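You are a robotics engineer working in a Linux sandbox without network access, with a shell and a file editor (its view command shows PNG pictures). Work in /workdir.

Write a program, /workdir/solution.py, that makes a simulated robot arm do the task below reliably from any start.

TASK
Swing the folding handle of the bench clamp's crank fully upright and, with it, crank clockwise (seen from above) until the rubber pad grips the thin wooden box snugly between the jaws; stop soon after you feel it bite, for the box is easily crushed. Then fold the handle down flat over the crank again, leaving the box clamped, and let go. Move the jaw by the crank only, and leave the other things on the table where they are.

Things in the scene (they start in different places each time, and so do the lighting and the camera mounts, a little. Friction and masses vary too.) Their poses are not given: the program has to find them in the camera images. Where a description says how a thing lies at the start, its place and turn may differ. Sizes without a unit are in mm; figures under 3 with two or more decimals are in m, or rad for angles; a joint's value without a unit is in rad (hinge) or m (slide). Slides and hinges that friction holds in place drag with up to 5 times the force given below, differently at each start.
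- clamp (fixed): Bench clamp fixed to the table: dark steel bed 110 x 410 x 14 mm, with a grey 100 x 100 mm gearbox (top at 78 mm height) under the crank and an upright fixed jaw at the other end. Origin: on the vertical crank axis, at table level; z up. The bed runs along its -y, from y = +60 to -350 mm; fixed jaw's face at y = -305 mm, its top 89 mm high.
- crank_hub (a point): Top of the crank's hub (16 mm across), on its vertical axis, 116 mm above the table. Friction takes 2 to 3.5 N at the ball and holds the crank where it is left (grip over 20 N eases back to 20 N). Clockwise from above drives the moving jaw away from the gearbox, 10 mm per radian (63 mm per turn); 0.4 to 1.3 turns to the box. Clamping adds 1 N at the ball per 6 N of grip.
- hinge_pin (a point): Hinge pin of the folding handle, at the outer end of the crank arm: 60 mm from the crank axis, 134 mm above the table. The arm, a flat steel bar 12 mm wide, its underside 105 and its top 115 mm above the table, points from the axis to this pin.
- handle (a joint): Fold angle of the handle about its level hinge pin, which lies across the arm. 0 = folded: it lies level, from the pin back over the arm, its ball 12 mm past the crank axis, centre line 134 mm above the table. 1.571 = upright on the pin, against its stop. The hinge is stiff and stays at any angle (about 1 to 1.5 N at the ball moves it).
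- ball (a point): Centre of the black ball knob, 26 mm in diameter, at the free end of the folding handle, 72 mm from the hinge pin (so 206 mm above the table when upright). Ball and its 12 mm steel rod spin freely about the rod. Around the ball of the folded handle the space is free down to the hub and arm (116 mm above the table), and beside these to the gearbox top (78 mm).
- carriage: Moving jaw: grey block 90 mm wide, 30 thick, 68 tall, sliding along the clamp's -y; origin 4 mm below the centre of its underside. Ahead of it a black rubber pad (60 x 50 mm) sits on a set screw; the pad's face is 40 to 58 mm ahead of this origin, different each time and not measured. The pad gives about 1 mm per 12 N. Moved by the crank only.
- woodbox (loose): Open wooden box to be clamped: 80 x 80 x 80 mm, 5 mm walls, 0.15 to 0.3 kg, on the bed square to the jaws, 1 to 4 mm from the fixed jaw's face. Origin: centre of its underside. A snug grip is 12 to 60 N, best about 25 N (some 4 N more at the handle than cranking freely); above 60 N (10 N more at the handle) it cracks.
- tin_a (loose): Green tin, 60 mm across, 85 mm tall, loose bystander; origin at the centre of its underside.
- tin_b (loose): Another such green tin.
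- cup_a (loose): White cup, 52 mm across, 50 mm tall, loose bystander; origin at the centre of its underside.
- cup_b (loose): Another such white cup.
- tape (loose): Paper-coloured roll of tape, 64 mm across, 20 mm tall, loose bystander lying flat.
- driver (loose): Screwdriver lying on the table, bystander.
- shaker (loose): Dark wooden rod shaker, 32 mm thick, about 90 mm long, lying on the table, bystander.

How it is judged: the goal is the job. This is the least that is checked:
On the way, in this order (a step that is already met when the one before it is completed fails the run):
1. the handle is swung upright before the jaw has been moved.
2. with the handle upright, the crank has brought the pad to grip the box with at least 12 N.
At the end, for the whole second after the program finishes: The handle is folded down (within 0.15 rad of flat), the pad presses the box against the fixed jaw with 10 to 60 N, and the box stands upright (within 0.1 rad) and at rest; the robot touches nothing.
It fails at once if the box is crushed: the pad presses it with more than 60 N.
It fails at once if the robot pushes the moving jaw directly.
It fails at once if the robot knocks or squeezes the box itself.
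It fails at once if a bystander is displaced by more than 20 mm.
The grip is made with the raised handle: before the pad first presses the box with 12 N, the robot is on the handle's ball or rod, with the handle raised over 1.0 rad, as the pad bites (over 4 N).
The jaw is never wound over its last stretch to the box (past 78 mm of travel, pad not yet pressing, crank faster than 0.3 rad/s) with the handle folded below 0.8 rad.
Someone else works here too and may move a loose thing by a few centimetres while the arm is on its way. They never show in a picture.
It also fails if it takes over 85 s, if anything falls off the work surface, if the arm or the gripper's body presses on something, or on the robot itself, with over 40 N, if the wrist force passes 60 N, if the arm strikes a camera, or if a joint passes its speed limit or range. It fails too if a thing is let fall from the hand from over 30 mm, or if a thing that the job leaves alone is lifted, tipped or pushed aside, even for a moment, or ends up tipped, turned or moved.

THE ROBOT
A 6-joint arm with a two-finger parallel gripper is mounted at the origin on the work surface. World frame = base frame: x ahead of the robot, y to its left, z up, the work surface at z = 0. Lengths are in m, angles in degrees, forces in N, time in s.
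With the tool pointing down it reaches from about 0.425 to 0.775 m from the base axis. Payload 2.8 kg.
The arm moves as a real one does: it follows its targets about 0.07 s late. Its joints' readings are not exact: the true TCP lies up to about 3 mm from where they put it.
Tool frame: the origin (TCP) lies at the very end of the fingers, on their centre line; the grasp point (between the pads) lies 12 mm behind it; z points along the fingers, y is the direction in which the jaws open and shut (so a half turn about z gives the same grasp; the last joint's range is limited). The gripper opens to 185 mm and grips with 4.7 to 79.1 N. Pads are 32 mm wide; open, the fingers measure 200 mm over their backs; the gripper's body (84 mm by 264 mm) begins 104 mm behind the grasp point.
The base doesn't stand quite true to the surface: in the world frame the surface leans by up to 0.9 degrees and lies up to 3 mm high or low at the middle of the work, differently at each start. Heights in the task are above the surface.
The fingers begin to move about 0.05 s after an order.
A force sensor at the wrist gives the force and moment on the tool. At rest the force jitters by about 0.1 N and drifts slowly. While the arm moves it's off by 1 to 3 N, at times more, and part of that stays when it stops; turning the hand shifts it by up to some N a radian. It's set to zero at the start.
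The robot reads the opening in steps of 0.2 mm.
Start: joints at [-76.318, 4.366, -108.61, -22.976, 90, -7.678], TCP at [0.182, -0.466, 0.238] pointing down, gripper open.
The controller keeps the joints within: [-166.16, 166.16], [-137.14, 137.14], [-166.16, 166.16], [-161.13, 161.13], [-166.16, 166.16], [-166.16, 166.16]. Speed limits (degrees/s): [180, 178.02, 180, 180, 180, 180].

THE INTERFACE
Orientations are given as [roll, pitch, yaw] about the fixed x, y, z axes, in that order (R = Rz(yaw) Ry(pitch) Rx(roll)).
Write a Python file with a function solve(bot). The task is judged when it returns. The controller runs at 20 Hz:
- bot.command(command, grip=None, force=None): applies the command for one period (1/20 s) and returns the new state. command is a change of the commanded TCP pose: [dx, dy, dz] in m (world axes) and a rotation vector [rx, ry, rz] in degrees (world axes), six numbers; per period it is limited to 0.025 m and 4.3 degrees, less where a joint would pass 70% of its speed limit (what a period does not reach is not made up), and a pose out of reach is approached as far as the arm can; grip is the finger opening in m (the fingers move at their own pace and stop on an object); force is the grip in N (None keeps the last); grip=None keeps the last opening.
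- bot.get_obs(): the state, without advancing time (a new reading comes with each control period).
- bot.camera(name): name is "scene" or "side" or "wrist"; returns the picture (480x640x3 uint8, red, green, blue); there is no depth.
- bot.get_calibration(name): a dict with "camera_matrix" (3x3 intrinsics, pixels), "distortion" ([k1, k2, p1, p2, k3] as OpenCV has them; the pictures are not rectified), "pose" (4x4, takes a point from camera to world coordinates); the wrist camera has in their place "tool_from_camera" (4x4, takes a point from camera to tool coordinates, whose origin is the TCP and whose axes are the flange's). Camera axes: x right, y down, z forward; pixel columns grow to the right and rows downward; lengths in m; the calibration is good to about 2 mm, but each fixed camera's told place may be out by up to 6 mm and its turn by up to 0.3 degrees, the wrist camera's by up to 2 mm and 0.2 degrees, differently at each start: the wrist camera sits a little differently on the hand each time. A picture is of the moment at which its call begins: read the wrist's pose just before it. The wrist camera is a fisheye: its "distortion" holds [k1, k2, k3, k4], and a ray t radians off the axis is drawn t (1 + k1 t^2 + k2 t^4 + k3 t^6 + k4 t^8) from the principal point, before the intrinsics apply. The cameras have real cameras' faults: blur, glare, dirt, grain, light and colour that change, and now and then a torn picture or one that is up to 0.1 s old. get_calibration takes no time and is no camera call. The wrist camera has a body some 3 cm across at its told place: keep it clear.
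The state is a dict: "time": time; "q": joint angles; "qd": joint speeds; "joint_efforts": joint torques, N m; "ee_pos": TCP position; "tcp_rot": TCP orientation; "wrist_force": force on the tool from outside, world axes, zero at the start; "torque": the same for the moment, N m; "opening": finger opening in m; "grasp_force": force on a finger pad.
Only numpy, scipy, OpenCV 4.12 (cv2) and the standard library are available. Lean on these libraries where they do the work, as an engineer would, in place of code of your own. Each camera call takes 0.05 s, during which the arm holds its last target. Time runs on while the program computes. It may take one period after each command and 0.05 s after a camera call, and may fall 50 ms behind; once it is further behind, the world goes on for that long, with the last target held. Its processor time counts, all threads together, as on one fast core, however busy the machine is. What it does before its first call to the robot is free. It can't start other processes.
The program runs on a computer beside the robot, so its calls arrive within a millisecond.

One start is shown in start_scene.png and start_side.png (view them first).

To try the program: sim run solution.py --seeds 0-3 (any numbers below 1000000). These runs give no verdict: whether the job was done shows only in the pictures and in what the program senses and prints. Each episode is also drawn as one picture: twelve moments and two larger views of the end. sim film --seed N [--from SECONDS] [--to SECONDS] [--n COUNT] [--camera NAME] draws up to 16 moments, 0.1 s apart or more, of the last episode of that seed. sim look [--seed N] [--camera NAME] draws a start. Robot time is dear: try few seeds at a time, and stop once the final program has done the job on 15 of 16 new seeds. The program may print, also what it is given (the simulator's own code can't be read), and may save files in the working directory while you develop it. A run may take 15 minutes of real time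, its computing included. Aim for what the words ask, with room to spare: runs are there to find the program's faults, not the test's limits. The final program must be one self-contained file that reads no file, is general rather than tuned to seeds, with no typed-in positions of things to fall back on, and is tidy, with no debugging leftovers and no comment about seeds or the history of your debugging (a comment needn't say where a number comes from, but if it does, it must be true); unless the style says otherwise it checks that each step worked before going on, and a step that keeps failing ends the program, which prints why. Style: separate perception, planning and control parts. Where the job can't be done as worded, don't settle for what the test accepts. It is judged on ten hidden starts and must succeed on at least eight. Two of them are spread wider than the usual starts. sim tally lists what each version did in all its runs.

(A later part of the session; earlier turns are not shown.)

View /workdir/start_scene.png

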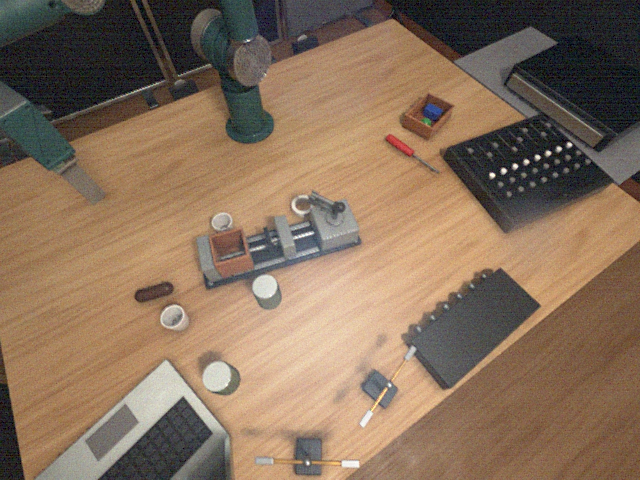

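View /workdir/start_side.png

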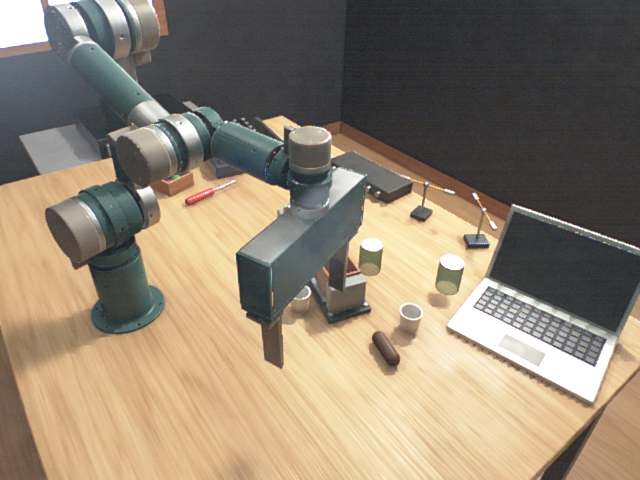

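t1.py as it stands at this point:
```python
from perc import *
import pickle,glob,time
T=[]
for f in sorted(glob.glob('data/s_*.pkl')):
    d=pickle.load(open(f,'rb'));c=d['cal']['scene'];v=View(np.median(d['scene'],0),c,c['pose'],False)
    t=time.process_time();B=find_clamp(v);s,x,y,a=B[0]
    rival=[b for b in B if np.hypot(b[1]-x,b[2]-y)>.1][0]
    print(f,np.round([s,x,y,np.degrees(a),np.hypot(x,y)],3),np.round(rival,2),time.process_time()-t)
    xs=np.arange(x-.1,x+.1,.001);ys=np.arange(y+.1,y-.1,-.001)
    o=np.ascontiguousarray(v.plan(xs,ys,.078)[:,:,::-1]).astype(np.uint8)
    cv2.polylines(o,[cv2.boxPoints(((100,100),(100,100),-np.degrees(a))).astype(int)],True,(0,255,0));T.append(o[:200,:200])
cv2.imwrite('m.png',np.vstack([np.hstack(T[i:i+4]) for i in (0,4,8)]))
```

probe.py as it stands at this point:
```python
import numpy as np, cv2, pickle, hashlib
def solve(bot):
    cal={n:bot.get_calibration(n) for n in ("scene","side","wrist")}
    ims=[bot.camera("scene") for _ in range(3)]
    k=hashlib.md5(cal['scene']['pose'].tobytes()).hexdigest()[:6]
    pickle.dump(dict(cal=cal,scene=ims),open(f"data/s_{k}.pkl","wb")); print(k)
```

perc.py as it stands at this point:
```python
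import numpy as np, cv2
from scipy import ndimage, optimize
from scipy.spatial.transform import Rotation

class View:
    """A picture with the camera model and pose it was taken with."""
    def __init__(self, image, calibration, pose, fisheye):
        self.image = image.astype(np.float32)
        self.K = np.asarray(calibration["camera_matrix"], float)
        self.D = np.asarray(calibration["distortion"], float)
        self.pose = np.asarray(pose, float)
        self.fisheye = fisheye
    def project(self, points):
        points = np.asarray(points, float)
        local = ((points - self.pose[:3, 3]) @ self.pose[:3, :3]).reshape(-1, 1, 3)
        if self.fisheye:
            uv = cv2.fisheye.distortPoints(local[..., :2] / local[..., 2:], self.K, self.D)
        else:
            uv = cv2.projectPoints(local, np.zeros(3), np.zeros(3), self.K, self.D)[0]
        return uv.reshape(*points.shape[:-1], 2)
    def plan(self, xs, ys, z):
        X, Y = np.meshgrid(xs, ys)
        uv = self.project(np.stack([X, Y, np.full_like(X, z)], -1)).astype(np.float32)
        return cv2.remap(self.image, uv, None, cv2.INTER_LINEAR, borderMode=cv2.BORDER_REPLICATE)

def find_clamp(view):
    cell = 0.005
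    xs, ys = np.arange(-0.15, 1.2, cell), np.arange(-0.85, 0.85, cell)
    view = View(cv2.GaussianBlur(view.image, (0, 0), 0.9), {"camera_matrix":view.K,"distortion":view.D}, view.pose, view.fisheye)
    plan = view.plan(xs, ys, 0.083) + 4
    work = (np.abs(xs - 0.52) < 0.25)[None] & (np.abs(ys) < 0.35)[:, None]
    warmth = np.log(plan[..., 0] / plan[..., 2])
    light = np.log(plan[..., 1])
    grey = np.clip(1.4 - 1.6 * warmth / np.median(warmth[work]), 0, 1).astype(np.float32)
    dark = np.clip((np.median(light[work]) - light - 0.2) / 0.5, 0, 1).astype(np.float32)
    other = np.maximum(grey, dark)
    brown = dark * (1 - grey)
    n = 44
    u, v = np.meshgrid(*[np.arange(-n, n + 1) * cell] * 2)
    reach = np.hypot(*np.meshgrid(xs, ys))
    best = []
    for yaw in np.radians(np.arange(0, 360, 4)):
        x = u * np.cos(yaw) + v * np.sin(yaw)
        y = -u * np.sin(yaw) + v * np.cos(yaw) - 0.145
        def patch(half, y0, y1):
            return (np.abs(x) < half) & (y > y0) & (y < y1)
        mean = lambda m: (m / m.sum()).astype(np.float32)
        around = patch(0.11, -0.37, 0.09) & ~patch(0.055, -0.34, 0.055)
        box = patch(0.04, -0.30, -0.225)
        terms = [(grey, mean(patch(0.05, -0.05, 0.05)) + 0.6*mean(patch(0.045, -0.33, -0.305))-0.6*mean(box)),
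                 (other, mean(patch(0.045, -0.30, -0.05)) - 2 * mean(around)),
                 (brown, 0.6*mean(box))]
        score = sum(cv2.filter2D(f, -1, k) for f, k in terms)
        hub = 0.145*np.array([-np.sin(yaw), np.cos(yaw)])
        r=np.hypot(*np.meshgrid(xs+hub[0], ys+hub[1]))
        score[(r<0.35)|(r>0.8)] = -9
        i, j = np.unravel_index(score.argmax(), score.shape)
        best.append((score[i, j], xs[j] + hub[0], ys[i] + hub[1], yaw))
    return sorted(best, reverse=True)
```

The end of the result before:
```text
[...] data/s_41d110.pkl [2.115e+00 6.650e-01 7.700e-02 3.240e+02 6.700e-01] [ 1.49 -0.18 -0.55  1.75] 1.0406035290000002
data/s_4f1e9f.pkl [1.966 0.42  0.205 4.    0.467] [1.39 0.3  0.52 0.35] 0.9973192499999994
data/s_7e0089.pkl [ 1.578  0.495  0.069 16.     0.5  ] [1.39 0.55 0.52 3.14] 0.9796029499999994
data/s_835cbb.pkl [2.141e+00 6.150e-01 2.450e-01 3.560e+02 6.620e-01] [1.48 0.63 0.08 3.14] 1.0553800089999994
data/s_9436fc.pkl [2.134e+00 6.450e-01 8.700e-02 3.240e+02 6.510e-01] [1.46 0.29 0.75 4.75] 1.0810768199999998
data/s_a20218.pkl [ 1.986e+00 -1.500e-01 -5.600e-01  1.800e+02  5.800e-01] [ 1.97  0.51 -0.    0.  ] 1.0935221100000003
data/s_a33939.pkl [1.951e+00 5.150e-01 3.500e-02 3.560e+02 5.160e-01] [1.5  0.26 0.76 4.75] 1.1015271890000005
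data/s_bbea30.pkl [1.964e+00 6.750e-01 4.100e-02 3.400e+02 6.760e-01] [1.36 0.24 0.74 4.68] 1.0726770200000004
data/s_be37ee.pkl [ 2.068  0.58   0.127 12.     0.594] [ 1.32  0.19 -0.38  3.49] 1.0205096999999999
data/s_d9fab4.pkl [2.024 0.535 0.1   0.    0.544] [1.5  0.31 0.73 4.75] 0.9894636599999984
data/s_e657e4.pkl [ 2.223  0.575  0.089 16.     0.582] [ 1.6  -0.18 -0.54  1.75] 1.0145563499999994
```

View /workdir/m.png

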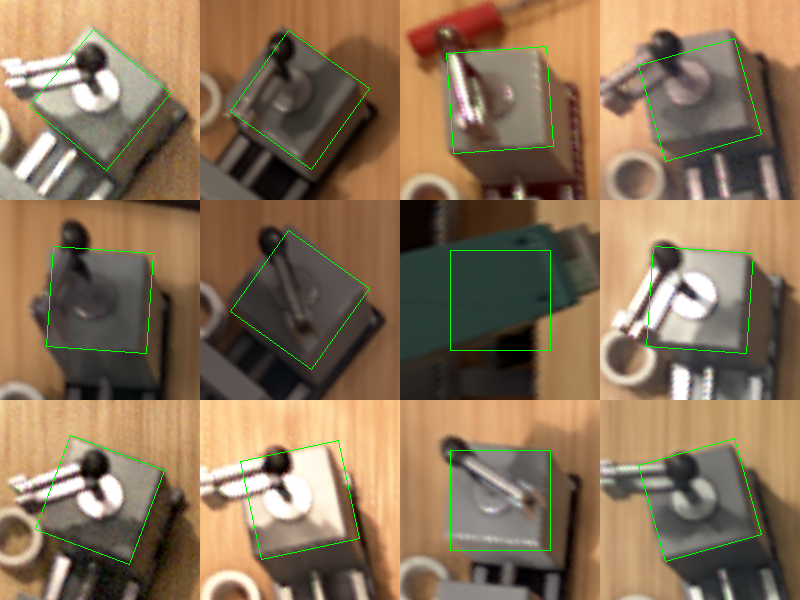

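```bash
cd /workdir; sed -i 's/np.arange(-0.15, 1.2, cell), np.arange(-0.85, 0.85, cell)/np.arange(0.1, 1.0, cell), np.arange(-0.6, 0.6, cell)/; s/score\[(r<0.35)|(r>0.8)\] = -9/score[(r<0.35)|(r>0.8)|(np.abs(ys+hub[1])[:,None]>(xs+hub[0])[None])] = -9/' perc.py; python3 t1.py
cat > ctl.py <<'E'
DT=0.05
def down(yaw):
    return Rotation.from_euler("xyz",[np.pi,0,yaw])
class Arm:
    def __init__(s,bot):
        s.bot=bot; s.obs=bot.get_obs(); s.sync()
    def sync(s):
        s.target=np.array(s.obs["ee_pos"]); s.rot=Rotation.from_euler("xyz",s.obs["tcp_rot"],degrees=True)
        s.yaw=np.radians(s.obs["q"][0]-s.obs["q"][5])
    def step(s,p=None,yaw=None,grip=None,force=None):
        p=s.target if p is None else np.array(p); yaw=s.yaw if yaw is None else yaw
        r=down(yaw)
        s.obs=s.bot.command(np.r_[p-s.target,(r*s.rot.inv()).as_rotvec(degrees=True)],grip=grip,force=force)
        s.target,s.rot,s.yaw=p,r,yaw
    def move(s,p,yaw,speed=0.3,grip=None):
        p0,y0=s.target,s.yaw
        T=max(np.linalg.norm(p-p0)/speed*1.57,abs(yaw-y0)/1.3*1.57,0.4); n=int(np.ceil(T/DT))
        for k in range(1,n+1):
            a=(1-np.cos(np.pi*k/n))/2
            s.step(p0+a*(p-p0),y0+a*(yaw-y0),grip)
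    def wait(s,t,**k):
        for _ in range(round(t/DT)): s.step(**k)
    def pose(s):
        o=s.bot.get_obs();T=np.eye(4);T[:3,:3]=Rotation.from_euler("xyz",o["tcp_rot"],degrees=True).as_matrix();T[:3,3]=o["ee_pos"];return T
E
cat perc.py ctl.py > probe.py; cat >> probe.py <<'E'
import pickle,hashlib
def solve(bot):
    np.set_printoptions(precision=4,suppress=True)
    cal={n:bot.get_calibration(n) for n in ("scene","side","wrist")}
    k=hashlib.md5(cal['scene']['pose'].tobytes()).hexdigest()[:6]
    sc=[bot.camera("scene") for _ in range(3)]
    s,x,y,a=find_clamp(View(np.median(sc,0),cal['scene'],cal['scene']['pose'],False))[0]
    arm=Arm(bot); b=np.arctan2(y,x); W=[]
    arm.move(arm.target+[0.05,0,0.04],arm.yaw)
    for i,(yaw,d,z) in enumerate([(b-np.pi/2,0.14,.20),(b-np.pi/2,0.05,.175),(b+np.pi/2,0.05,.175),(b+np.pi/2,0.14,.175)]):
        p=np.array([x-d*np.cos(yaw),y-d*np.sin(yaw),z])
        arm.move(p,yaw); arm.wait(.4)
        T=arm.pose(); W.append((T,[bot.camera("wrist") for _ in range(3)],bot.camera("side")))
        print(arm.obs['time'],T[:3,3]-p,arm.obs['q'],arm.obs['wrist_force'])
    pickle.dump(dict(cal=cal,scene=sc,W=W,coarse=(x,y,a)),open(f"data/w_{k}.pkl","wb")); print(k)
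E
sim run probe.py --seeds 0-5
cat > t2.py <<'E'
from perc import *
import pickle,glob,time
T=[]
for f in sorted(glob.glob('data/w_*.pkl')):
    d=pickle.load(open(f,'rb'));c=d['cal']['wrist'];x,y,a=d['coarse'];row=[]
    for P,ims,_ in d['W']:
        v=View(np.median(ims,0),c,P@c['tool_from_camera'],True)
        row.append(v.plan(x+np.linspace(-.1,.1,330),y-np.linspace(-.1,.1,330),.134)[:,:,::-1])
    T.append(np.hstack(row))
cv2.imwrite('m.png',np.vstack(T)); cv2.imwrite('m2.png',np.hstack([d['W'][1][1][0],d['W'][1][2]])[:,:,::-1])
E
python3 t2.py
```

View /workdir/m.png

View /workdir/m2.png

```text
data/s_296db8.pkl [1.974e+00 6.680e-01 4.100e-02 3.200e+02 6.690e-01] [1.37 0.51 0.45 1.19] 0.7043079200000002
data/s_41d110.pkl [2.115e+00 6.650e-01 7.700e-02 3.240e+02 6.700e-01] [ 1.22  0.42 -0.37  2.72] 0.6604954899999997
data/s_4f1e9f.pkl [1.966 0.42  0.205 4.    0.467] [ 1.24  0.47 -0.23  3.21] 0.6708627699999998
data/s_7e0089.pkl [ 1.578  0.495  0.069 16.     0.5  ] [1.37 0.65 0.42 4.68] 0.6665699199999997
data/s_835cbb.pkl [2.141e+00 6.150e-01 2.450e-01 3.560e+02 6.620e-01] [1.48 0.63 0.08 3.14] 0.6660179289999997
data/s_9436fc.pkl [2.134e+00 6.450e-01 8.700e-02 3.240e+02 6.510e-01] [1.22 0.57 0.44 4.89] 0.6819909399999995
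data/s_a20218.pkl [ 1.972  0.505 -0.005  0.     0.505] [1.28 0.41 0.16 3.42] 0.6435913099999997
data/s_a33939.pkl [1.951e+00 5.150e-01 3.500e-02 3.560e+02 5.160e-01] [1.38 0.53 0.45 1.19] 0.6640108099999997
data/s_bbea30.pkl [1.964e+00 6.750e-01 4.100e-02 3.400e+02 6.760e-01] [ 1.28  0.65 -0.47  3.28] 0.6659532700000002
data/s_be37ee.pkl [ 2.068  0.58   0.127 12.     0.594] [1.11 0.51 0.44 1.19] 0.6719574789999996
data/s_d9fab4.pkl [2.024 0.535 0.1   0.    0.544] [ 1.4   0.52 -0.41  3.07] 0.6685914900000007
data/s_e657e4.pkl [ 2.223  0.575  0.089 16.     0.582] [1.45 0.67 0.4  4.68] 0.682056639999999
seed 0: ran (13.84 s, 0.69 s of it while the program computed)
  peaks (forces smoothed over 0.04 s; joint_speed as a share of its limit): {'wrist_N': 3.01, 'joint_speed': 0.43}
  printed:
    5.7417 [-0.0001 -0.0003  0.0008] [  9.7377  34.0911 -73.6182 -17.675   89.8987  96.2134] [ 0.7587 -0.2518 -0.1382]
    6.8417 [ 0.0005 -0.0015  0.001 ] [  2.0135  33.6535 -79.9106 -23.5719  89.8493  88.5775] [ 0.5229  0.0023 -0.1324]
    11.2417 [ 0.0001 -0.0004  0.0008] [  -6.5472   33.607   -80.0257  -23.6443   90.1057 -100.0737] [-1.8026 -4.6585 -0.3889]
    12.3417 [ 0.0002 -0.0016  0.0005] [ -14.0829   35.5761  -76.5119  -22.0592   90.1427 -107.5046] [-1.842  -4.4628  0.0508]
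    296db8
seed 1: ran (13.75 s, 0.65 s of it while the program computed)
  peaks (forces smoothed over 0.04 s; joint_speed as a share of its limit): {'wrist_N': 2.96, 'joint_speed': 0.44}
  printed:
    5.65 [ 0.     -0.0005  0.0007] [ 15.9579  21.4653 -94.56   -25.9929  89.8911  97.1243] [-0.3952  0.0026  0.0216]
    6.75 [ 0.0004 -0.0008  0.0009] [   7.1645   21.3949 -100.5548  -31.9351   89.8517   88.3625] [-0.1137  0.0998  0.0617]
    11.15 [ 0.0001 -0.0005  0.0008] [  -2.7424   21.3668 -100.6432  -32.01     90.1052 -101.5881] [-1.487   3.1715 -0.1962]
    12.25 [ 0.0003 -0.0015  0.0005] [ -11.3089   23.4298  -97.3934  -30.7847   90.1423 -110.0363] [-1.5755  3.2392  0.0945]
    e657e4
seed 2: ran (13.94 s, 0.64 s of it while the program computed)
  peaks (forces smoothed over 0.04 s; joint_speed as a share of its limit): {'wrist_N': 2.91, 'joint_speed': 0.44}
  printed:
    5.8417 [ 0.     -0.0005  0.0007] [  34.802     5.4029 -116.193   -31.5558   89.8955   98.8215] [-0.0313 -0.0792  0.1182]
    6.9417 [ 0.0006 -0.0002  0.0016] [  23.954     5.2751 -122.5278  -37.9053   89.851    87.9633] [0.0936 0.1895 0.1156]
    11.3417 [ 0.     -0.0005  0.0007] [  11.5745    5.3022 -122.6258  -37.9179   90.1028 -104.4162] [-1.1585  0.3206 -0.0482]
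    12.4417 [ 0.0005 -0.0013  0.0005] [   1.1862    8.021  -119.3864  -37.3484   90.1378 -114.678 ] [-0.9794  0.4528 -0.1225]
    4f1e9f
seed 3: ran (13.18 s, 0.63 s of it while the program computed)
  peaks (forces smoothed over 0.04 s; joint_speed as a share of its limit): {'wrist_N': 3.0, 'joint_speed': 0.44}
  printed:
    5.0833 [-0.0002 -0.0004  0.0007] [   7.612    10.8084 -109.624   -30.3791   89.8944   98.1795] [-0.1896 -0.3145 -0.2885]
    6.1833 [ 0.0007 -0.0007  0.0014] [  -2.4701   10.7972 -115.7572  -36.6285   89.8515   88.1159] [ 0.1372 -0.0853 -0.1776]
    10.5833 [ 0.     -0.0005  0.0007] [ -13.8957   10.8022 -115.859   -36.6526   90.1044 -103.3375] [-0.8681 -0.7012 -0.38  ]
    11.6833 [ 0.0001 -0.0015  0.0005] [ -23.6084   13.2173 -112.6322  -35.7995   90.1413 -112.9241] [-1.011  -0.5818 -0.5258]
    a20218
seed 4: ran (14.4 s, 0.6 s of it while the program computed)
  peaks (forces smoothed over 0.04 s; joint_speed as a share of its limit): {'wrist_N': 3.04, 'joint_speed': 0.43}
  printed:
    6.3 [-0.0002 -0.0005  0.0008] [ 27.9761  32.9259 -75.6756 -18.5636  89.8948  96.2818] [ 0.0191 -0.0322 -0.2068]
    7.4 [ 0.0007 -0.0012  0.0009] [ 20.1759  32.5417 -81.9033 -24.4415  89.8509  88.5617] [0.3473 0.2231 0.0945]
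    11.8 [ 0.0001 -0.0005  0.0008] [  11.5066   32.4924  -82.0112  -24.5135   90.1058 -100.1919] [2.291  1.6372 0.0438]
    12.9 [ 0.0006 -0.0015  0.0005] [   3.8896   34.4566  -78.538   -22.9661   90.1427 -107.6995] [2.0967 1.5226 0.1214]
    835cbb
seed 5: ran (13.78 s, 0.63 s of it while the program computed)
  peaks (forces smoothed over 0.04 s; joint_speed as a share of its limit): {'wrist_N': 3.0, 'joint_speed': 0.43}
  printed:
    5.6833 [-0.0001 -0.0003  0.0009] [  9.6619  35.076  -71.849  -16.9058  89.8987  96.1553] [ 0.7032 -0.2978 -0.0894]
    6.7833 [ 0.0006 -0.0015  0.0011] [  2.004   34.5928 -78.2067 -22.8204  89.8478  88.5906] [ 0.5649 -0.2411 -0.0509]
    11.1833 [ 0.0001 -0.0004  0.0008] [ -6.4708  34.5505 -78.3271 -22.8888  90.1059 -99.9793] [ 0.6536 -2.0474 -0.1045]
    12.2833 [ 0.0002 -0.0016  0.0005] [ -13.942    36.5246  -74.7746  -21.2718   90.1429 -107.3428] [ 0.5957 -2.1422 -0.137 ]
    bbea30
seed 0 drawn, picture: /workdir/pics/film_19_0.png
seed 1 drawn, picture: /workdir/pics/film_19_1.png
seed 2 drawn, picture: /workdir/pics/film_19_2.png
seed 3 drawn, picture: /workdir/pics/film_19_3.png
seed 4 drawn, picture: /workdir/pics/film_19_4.png
seed 5 drawn, picture: /workdir/pics/film_19_5.png
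6 run
[ WARN:0@0.980] global loadsave.cpp:1063 imwrite_ Unsupported depth image for selected encoder is fallbacked to CV_8U.
```

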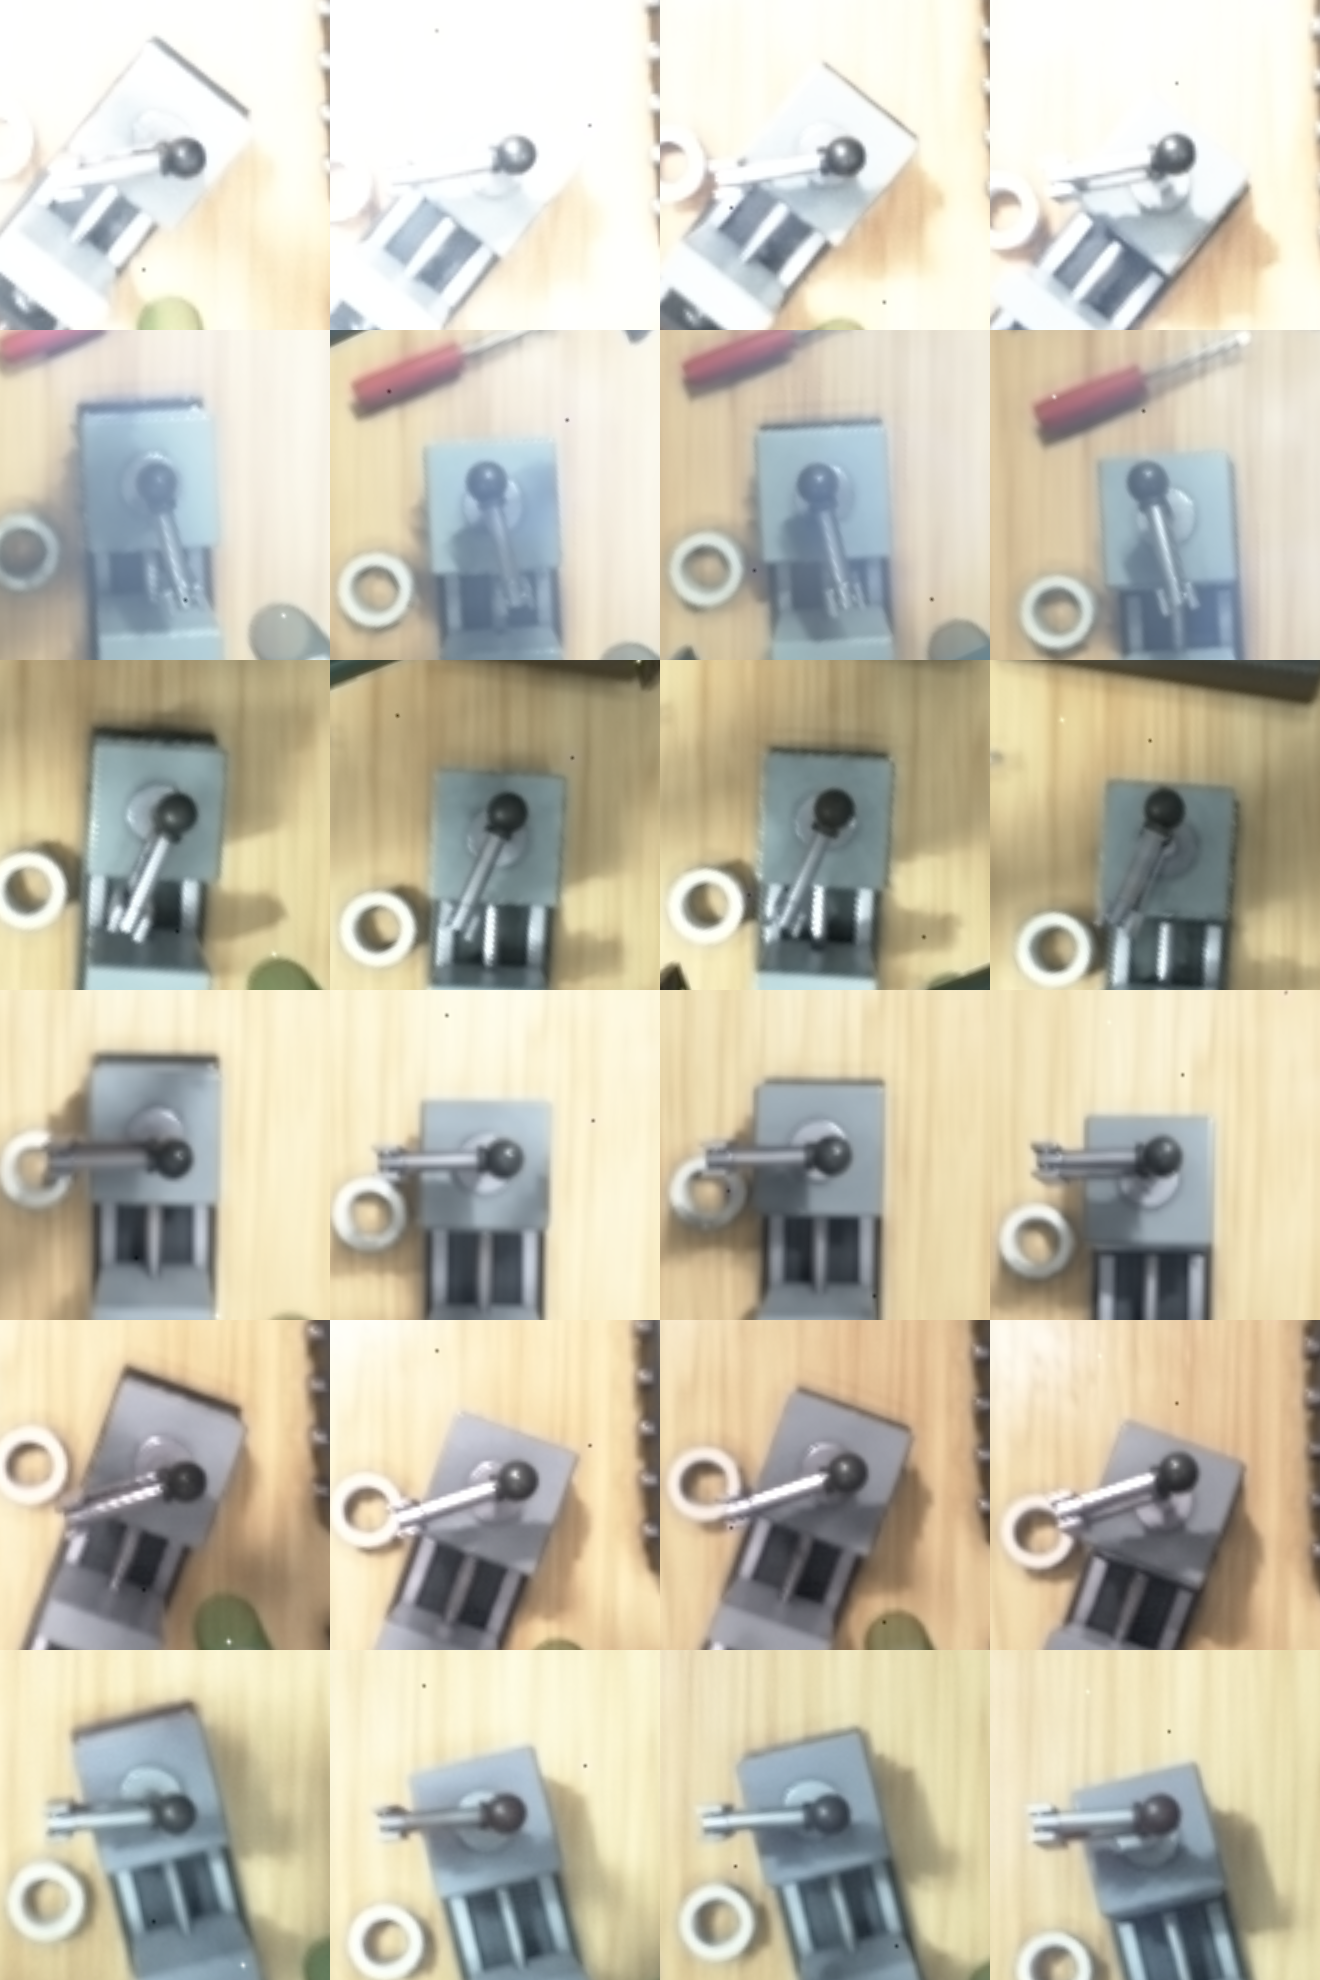

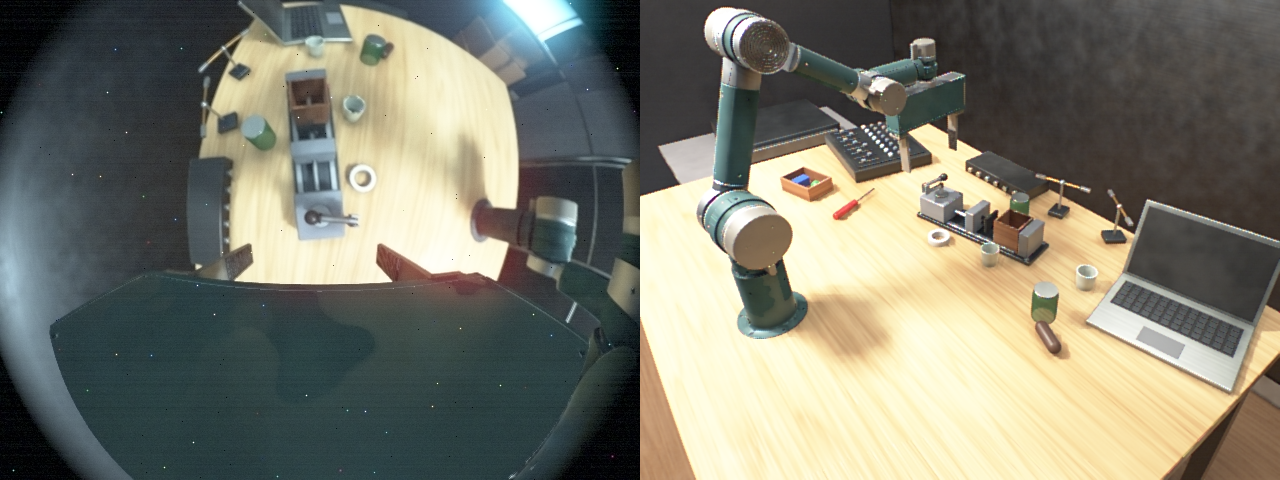

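```bash
cd /workdir; cat > perc2.py <<'E'
BALL_R=0.013; ROD_R=0.006; HANDLE=0.072; CRANK=0.060; PIN_Z=0.134
def unit(a):
    return np.array([np.cos(a), np.sin(a), 0.0])

def find_ball(view, guess, radius):
    """Dark disc of the ball's size near guess. Returns the point on its ray at guess's height, and its score."""
    cell = 0.0005
    eye = view.pose[:3, 3]
    ahead = (guess - eye) / np.linalg.norm(guess - eye)
    right = np.cross(ahead, view.pose[:3, 1]); right /= np.linalg.norm(right)
    up = np.cross(ahead, right)
    n = int((radius + 0.022) / cell)
    u, v = np.meshgrid(*[np.arange(-n, n + 1) * cell] * 2)
    grey = view.sample(guess + u[..., None] * right + v[..., None] * up).mean(-1)
    light = cv2.GaussianBlur(np.log(grey + 20), (0, 0), 0.0008 / cell)
    gy, gx = np.gradient(light, cell * 1000)
    score = np.zeros_like(light)
    for a in np.linspace(0, 2 * np.pi, 36, endpoint=False):
        rise = np.tanh((gx * np.cos(a) + gy * np.sin(a)) / 0.08)
        shift = np.float32([[1, 0, -BALL_R / cell * np.cos(a)], [0, 1, -BALL_R / cell * np.sin(a)]])
        score += cv2.warpAffine(rise.astype(np.float32), shift, rise.shape) / 36
    score[np.hypot(u, v) > radius] = -1
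    i, j = np.unravel_index(score.argmax(), score.shape)
    # rim refinement
    centre = np.array([j, i], float)
    a = np.linspace(0, 2 * np.pi, 48, endpoint=False)
    rays = np.stack([np.cos(a), np.sin(a)], 1)
    r = np.arange(BALL_R - 0.004, BALL_R + 0.0035, cell / 2) / cell
    at = centre + rays[:, None] * r[None, :, None]
    rise = np.gradient(ndimage.map_coordinates(light, [at[..., 1], at[..., 0]], order=3), axis=1)
    rim = centre + rays * r[rise.argmax(1)][:, None]
    weight = np.sqrt(np.clip(rise.max(1) / np.median(rise.max(1)), 0, 1))
    fit = optimize.least_squares(lambda c: weight * (np.linalg.norm(rim - c[:2], axis=1) - c[2]), [*centre, BALL_R / cell], loss="cauchy", f_scale=1.0)
    point = guess + (fit.x[0] - n) * cell * right + (fit.x[1] - n) * cell * up
    return eye + (point - eye) * (guess[2] - eye[2]) / (point[2] - eye[2]), score[i, j], fit.x[2]*cell

def triangulate(views, points):
    A, b = [], []
    for view, point in zip(views, points):
        ray = point - view.pose[:3, 3]
        across = np.eye(3) - np.outer(ray, ray) / (ray @ ray)
        A.append(across); b.append(across @ point)
    return np.linalg.lstsq(np.vstack(A), np.concatenate(b), rcond=None)[0]

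def rod_scores(view, ball, angles):
    """How well two long parallel edges, a rod's width apart, run from the ball in each direction."""
    cell=0.001; half=0.095
    axis=np.arange(-half,half+cell/2,cell)
    plan=view.plan(ball[0]+axis,ball[1]+axis,ball[2])
    light=cv2.GaussianBlur(np.log(plan+20),(0,0),0.7)
    s,t=np.meshgrid(np.arange(17,63,1.5),np.arange(-9,9.1,1.0),indexing="ij")
    out=[]
    for a in angles:
        x=(half/cell+s*np.cos(a)-t*np.sin(a)).astype(np.float32);y=(half/cell+s*np.sin(a)+t*np.cos(a)).astype(np.float32)
        strip=cv2.remap(light,x,y,cv2.INTER_LINEAR)
        g=np.tanh(np.diff(strip,axis=1)/0.06)
        edge=np.sqrt((g.mean(0)**2).mean(-1))
        out.append(np.sqrt(edge[1:7].mean()*edge[-7:-1].mean()))
    return np.array(out)
E
python3 - <<'E'
s=open('/workdir/perc.py').read()
s=s.replace('''    def plan(self, xs, ys, z):
        X, Y = np.meshgrid(xs, ys)
        uv = self.project(np.stack([X, Y, np.full_like(X, z)], -1)).astype(np.float32)
        return cv2.remap(self.image, uv, None, cv2.INTER_LINEAR, borderMode=cv2.BORDER_REPLICATE)
''','''    def sample(self, points):
        uv = self.project(points).astype(np.float32)
        return np.maximum(cv2.remap(self.image, uv, None, cv2.INTER_CUBIC, borderMode=cv2.BORDER_REPLICATE),0)
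    def plan(self, xs, ys, z):
        X, Y = np.meshgrid(xs, ys)
        return self.sample(np.stack([X, Y, np.full_like(X, z)], -1))
''')
open('/workdir/perc.py','w').write(s)
E
cat > t3.py <<'E'
exec(open('perc.py').read()+open('perc2.py').read())
import pickle,glob,time
np.set_printoptions(precision=1,suppress=True)
T=[]
for f in sorted(glob.glob('data/w_*.pkl')):
    d=pickle.load(open(f,'rb'));c=d['cal']['wrist'];x,y,a=d['coarse'];V=[];B=[];S=[];print(f)
    A=np.radians(np.arange(0,360,1.))
    for P,ims,_ in d['W']:
        v=View(np.median(ims,0),c,P@c['tool_from_camera'],True);t=time.process_time()
        b,s,r=find_ball(v,np.array([x,y,.134]),.04);V.append(v);B.append(b);t1=time.process_time()
        sc=rod_scores(v,b,A);S.append(sc);k=sc.argmax()
        print('  ',b*1000,round(s,2),round(r*1000,1),k,round(sc[k],2),round(np.roll(sc,-k)[25:-25].max(),2),round(t1-t,2),round(time.process_time()-t1,2))
    sc=np.mean(S,0);k=sc.argmax()
    print(triangulate(V[:2],B[:2])*1000,triangulate(V[2:],B[2:])*1000,triangulate(V,B)*1000,k,sc[k],np.roll(sc,-k)[25:-25].max())
E
python3 t3.py
```

```text
data/w_296db8.pkl
   [680.6  45.6 134. ] 0.84 12.0 191 0.29 0.28 0.03 0.02
   [681.   47.2 134. ] 0.71 11.7 199 0.09 0.09 0.03 0.02
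   [680.5  46.  134. ] 0.89 12.0 202 0.26 0.21 0.03 0.02
   [680.7  47.6 134. ] 0.83 11.8 198 0.18 0.15 0.02 0.02
[680.4  46.7 138.8] [680.6  46.3 138.3] [680.5  46.5 137.9] 190 0.17792791 0.15254815
data/w_4f1e9f.pkl
   [414.7 211.8 134. ] 0.44 12.5 285 0.44 0.15 0.03 0.02
   [414.9 212.4 134. ] 0.68 12.5 285 0.25 0.24 0.03 0.02
   [415.5 211.2 134. ] 0.62 12.6 284 0.47 0.19 0.03 0.02
   [415.8 211.6 134. ] 0.74 12.5 285 0.48 0.2 0.02 0.02
[414.7 212.2 135.5] [415.7 211.4 134.7] [415.2 211.8 133.5] 285 0.40676063 0.15513758
data/w_835cbb.pkl
   [621.3 249.3 134. ] 0.88 13.8 246 0.69 0.4 0.03 0.02
   [622.5 251.9 134. ] 0.91 12.0 246 0.65 0.17 0.03 0.02
   [620.8 254.2 134. ] 0.89 11.9 246 0.51 0.19 0.03 0.02
   [621.1 253.8 134. ] 0.9 11.9 246 0.37 0.18 0.03 0.02
[621.4 250.9 140.1] [620.8 254.2 132.6] [621.3 252.1 139.7] 246 0.5560175 0.1685571
data/w_a20218.pkl
   [510.1  -7.3 134. ] 0.8 11.2 256 0.48 0.48 0.03 0.02
   [510.4  -7.4 134. ] 0.85 11.6 181 0.61 0.3 0.03 0.02
   [509.5  -5.4 134. ] 0.87 11.8 179 0.68 0.47 0.03 0.02
   [507.2  -7.1 134. ] 0.75 14.0 180 0.57 0.21 0.03 0.02
[510.3  -7.4 133.8] [508.2  -5.7 129.3] [509.3  -6.8 134.3] 180 0.57762486 0.2906632
data/w_bbea30.pkl
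   [687.3  43.2 134. ] 0.85 11.9 195 0.77 0.4 0.03 0.02
   [688.3  43.7 134. ] 0.88 12.0 198 0.69 0.22 0.03 0.02
   [688.5  48.6 134. ] 0.82 12.0 197 0.69 0.3 0.02 0.02
   [688.8  48.8 134. ] 0.85 11.6 198 0.63 0.21 0.02 0.02
[687.6  43.6 135.6] [688.6  48.6 134.7] [687.9  45.9 140.7] 197 0.67535937 0.21005434
data/w_e657e4.pkl
   [581.4  90.  134. ] 0.83 11.9 184 0.62 0.53 0.03 0.02
   [581.6  90.1 134. ] 0.83 12.0 183 0.55 0.25 0.02 0.02
   [578.2  89.6 134. ] 0.75 12.1 183 0.65 0.34 0.02 0.02
   [576.1  88.5 134. ] 0.75 14.0 182 0.6 0.23 0.02 0.02
[581.5  90.  134.3] [577.1  89.2 132.1] [579.3  89.5 135.2] 183 0.5987803 0.22251272
```

```bash
cd /workdir; cat > main1.py <<'E'
import pickle,hashlib
UP=np.array([0,0,1.])
LOG=[];DATA={}
def wrap(a): return (a+np.pi)%(2*np.pi)-np.pi
def solve(bot):
    np.set_printoptions(precision=4,suppress=True)
    cal={n:bot.get_calibration(n) for n in ("scene","side","wrist")}
    k=hashlib.md5(cal['scene']['pose'].tobytes()).hexdigest()[:6]
    DATA.update(cal=cal,views=[])
    try: run(bot,cal)
    finally:
        DATA['log']=LOG; pickle.dump(DATA,open(f"data/r_{k}.pkl","wb")); print(k)
def run(bot,cal):
    sc=[bot.camera("scene") for _ in range(3)]
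    scene=View(np.median(sc,0),cal['scene'],cal['scene']['pose'],False)
    s,x,y,a=find_clamp(scene)[0]
    arm=Arm(bot); b=np.arctan2(y,x)
    zero=np.zeros(3)
    def step(tag,par,p=None,**kw):
        arm.step(p,**kw);o=arm.obs
        LOG.append((tag,o['time'],par,*arm.target,*o['ee_pos'],*(o['wrist_force']-zero),*o['torque'],o['opening'],o['grasp_force']))
        return o['wrist_force']-zero
    def tare():
        arm.wait(.3);F=[]
        for _ in range(6): arm.step();F.append(arm.obs['wrist_force'])
        zero[:]=np.mean(F,0)
    def look(p,yaw):
        arm.move(p,yaw);arm.wait(.35);T=arm.pose()
        im=np.median([bot.camera("wrist") for _ in range(3)],0)
        DATA['views'].append((T,im.astype(np.uint8)))
        return View(im,cal['wrist'],T@cal['wrist']['tool_from_camera'],True)
    arm.move(arm.target+[0.05,0,0.04],arm.yaw)
    g=np.array([x,y,PIN_Z]);yaw=b-np.pi/2
    V=[look(g-d*unit(yaw)+UP*h,yaw) for d,h in((.14,.066),(.03,.04))]
    B=[find_ball(v,g,.04)[0] for v in V]; ball=triangulate(V,B)
    A=np.radians(np.arange(0,360,1.))
    S=[rod_scores(v,p,A) for v,p in zip(V,B)]+[rod_scores(scene,find_ball(scene,ball,.016)[0],A)]
    th=A[np.mean(S,0).argmax()];print(ball,[q.argmax() for q in S],np.degrees(th))
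    yaw=b+wrap(2*(th-b))/2
    V=[look(ball-d*unit(yaw)+UP*.04,yaw) for d in(.12,.01)]
    B=[find_ball(v,ball,.012)[0] for v in V]; ball=triangulate(V,B)
    S+=[rod_scores(v,p,A) for v,p in zip(V,B)]
    th=A[np.mean(S,0).argmax()];print(ball,[q.argmax() for q in S],np.degrees(th))
    d=unit(th);n=unit(th+np.pi/2);yaw=b+wrap(2*(th-b))/2
    arm.move(ball+UP*.03,yaw,grip=.05);arm.wait(.6);print(arm.obs['opening'])
    p=ball-UP*.014
    arm.move(p,yaw,speed=.06);arm.wait(.3);sag=arm.obs['ee_pos']-p;print('sag',sag);p=p-sag;arm.move(p,yaw);tare()
    for i in range(50):
        F=step('close',0,p,grip=max(.02,.04-.0008*i),force=5);p=p+n*np.clip(F@n*4e-5,-3e-4,3e-4)
    for i in range(15):
        F=step('grip',0,p,force=25);p=p+n*np.clip(F@n*2e-5,-3e-4,3e-4)
    print('centred',(p+sag-ball)@n,arm.obs['opening'],arm.obs['time'])
    pin=p+HANDLE*d;phi=0;T=[]
    dead=lambda f,w:np.sign(f)*max(abs(f)-w,0)
    while phi<1.75:
        phi+=DT*min(.05+phi*3,.35 if phi<1.4 else .1)
        r=-np.cos(phi)*d+np.sin(phi)*UP;t=np.sin(phi)*d+np.cos(phi)*UP
        F=step('swing',phi,pin+HANDLE*r);T.append(-F@t)
        pin=pin+2e-5*(r*dead(F@r,.5)+n*dead(F@n,1))
        if phi>1.4 and T[-1]>np.median(T[-50:])+4:break
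    print('stop',phi,arm.obs['time'])
    for i in range(10):step('hold',0)
    c=arm.target-CRANK*d;turn=0;T=[]
    DATA.update(th=th,c=c.copy())
    while turn<9:
        turn+=DT*min(.05+turn*3,.35)
        u=unit(th-turn);t=unit(th-turn-np.pi/2)
        F=step('crank',turn,c+CRANK*u);T.append(-F@t)
        c=c+2e-5*(u*(F@u+4)+UP*F[2])
        if turn>1.5 and np.mean(T[-3:])>np.median(T[-70:-20])+4.5:break
    print('bite',turn,arm.obs['time'],c-DATA['c'])
    for i in range(20):step('hold2',turn)
    for i in range(20):step('open',turn,grip=.06)
    ball=c+CRANK*u+UP*.014+sag
    arm.move(ball+UP*.035,yaw)
    th-=turn;yaw=b+wrap(2*(th-b))/2
    for e in (.1,.02):
        v=look(ball+UP*.035-e*unit(yaw),yaw);q=find_ball(v,ball,.02);print(q,(q[0]-ball)@t,(q[0]-ball)@u)
E
cat perc.py perc2.py ctl.py main1.py > probe.py; sim run probe.py --seeds 1,4
cat > pl.py <<'E'
import pickle,sys,numpy as np,cv2
def plot(series,t,title,lo,hi,marks,W=1500,H=300):
    im=np.full((H,W,3),255,np.uint8);X=lambda a:((a-t[0])/(t[-1]-t[0])*(W-50)+40);Y=lambda a:H-10-(np.clip(a,lo,hi)-lo)/(hi-lo)*(H-20)
    for y in np.arange(lo,hi+.1,2):cv2.line(im,(40,int(Y(y))),(W,int(Y(y))),(220,)*3 if y else (120,)*3);cv2.putText(im,'%g'%y,(2,int(Y(y))+4),0,.4,(0,0,0))
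    for x,s in marks:cv2.line(im,(int(X(x)),0),(int(X(x)),H),(180,)*3);cv2.putText(im,'%s %.0f'%(s,x),(int(X(x)),H-4),0,.35,(0,0,0))
    for s,c in zip(series,[(0,0,220),(0,150,0),(220,0,0),(0,0,0)]):cv2.polylines(im,[np.stack([X(t),Y(s)],1).astype(np.int32)],False,c,1,cv2.LINE_AA)
    cv2.putText(im,title,(60,20),0,.5,(0,0,0));return im
if __name__=='__main__':
  O=[]
  for k in sys.argv[1:]:
    D=pickle.load(open(f'data/r_{k}.pkl','rb'));L=D['log'];tag=np.array([l[0] for l in L]);A=np.array([l[1:] for l in L],float);t=A[:,0];par=A[:,1];F=A[:,8:11];E=(A[:,2:5]-A[:,5:8])*1000
    th=D['th']-np.where(np.isin(tag,['crank','hold2','open']),par,0);u=np.stack([np.cos(th),np.sin(th),0*th],1);n=np.stack([np.sin(th),-np.cos(th),0*th],1)
    m=[(t[i],tag[i]) for i in range(len(t)) if i==0 or tag[i]!=tag[i-1]]
    O.append(plot([-(F*n).sum(1),-(F*u).sum(1),-F[:,2]],t,k+' applied force: red cw, green outward, blue up',-8,16,m))
    O.append(plot([(E*n).sum(1),(E*u).sum(1),E[:,2]],t,k+' target-actual mm',-4,4,m,H=180))
  cv2.imwrite('m.png',np.vstack(O))
E
python3 pl.py e657e4 835cbb
```

View /workdir/m.png

```text
seed 1: ran (40.84 s, 0.74 s of it while the program computed)
  peaks (forces smoothed over 0.04 s; joint_speed as a share of its limit): {'wrist_N': 15.18, 'joint_speed': 0.45}
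  printed:
    [0.5814 0.09   0.1345] [np.int64(184), np.int64(184), np.int64(183)] 183.0
    [0.5799 0.0913 0.1343] [np.int64(184), np.int64(184), np.int64(183), np.int64(183), np.int64(182)] 183.0
    0.050116
    sag [ 0.0001 -0.0004  0.0006]
    centred 0.0009054867939710316 0.024870999999999997 17.0917
    stop 1.6137617627414795 23.5417
    bite 3.688761762741493 34.9917 [0.0036 0.0049 0.0003]
    (array([0.6276, 0.0746, 0.2073]), np.float32(0.9332827), np.float64(0.01189418652285807)) -0.0131911999815372 0.0002836709722684307
    (array([0.6284, 0.0752, 0.2073]), np.float32(0.8531461), np.float64(0.011958980284130583)) -0.014124336386443505 0.0006697196757792358
    e657e4
seed 4: ran (49.69 s, 0.69 s of it while the program computed)
  peaks (forces smoothed over 0.04 s; joint_speed as a share of its limit): {'wrist_N': 13.07, 'joint_speed': 0.44}
  printed:
    [0.6215 0.2507 0.1387] [np.int64(246), np.int64(246), np.int64(243)] 245.00000000000003
    [0.6219 0.2539 0.1353] [np.int64(246), np.int64(246), np.int64(243), np.int64(246), np.int64(246)] 246.00000000000003
    0.050116
    sag [ 0.0001 -0.0005  0.0006]
    centred 2.1386412292774267e-05 0.024870999999999997 18.7917
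    stop 1.6037617627414797 25.1417
    bite 5.4737617627415 41.6917 [ 0.0009  0.0019 -0.0019]
    (array([0.6514, 0.1912, 0.2058]), np.float32(0.96537787), np.float64(0.01201386144890034)) -0.012230884323357017 -0.00040731629782076985
    (array([0.6518, 0.1917, 0.2058]), np.float32(0.96931326), np.float64(0.012059959458174636)) -0.01278919663250138 -0.0006493632958276894
    835cbb
seed 1 drawn, picture: /workdir/pics/film_21_1.png
seed 4 drawn, picture: /workdir/pics/film_21_4.png
2 run
```

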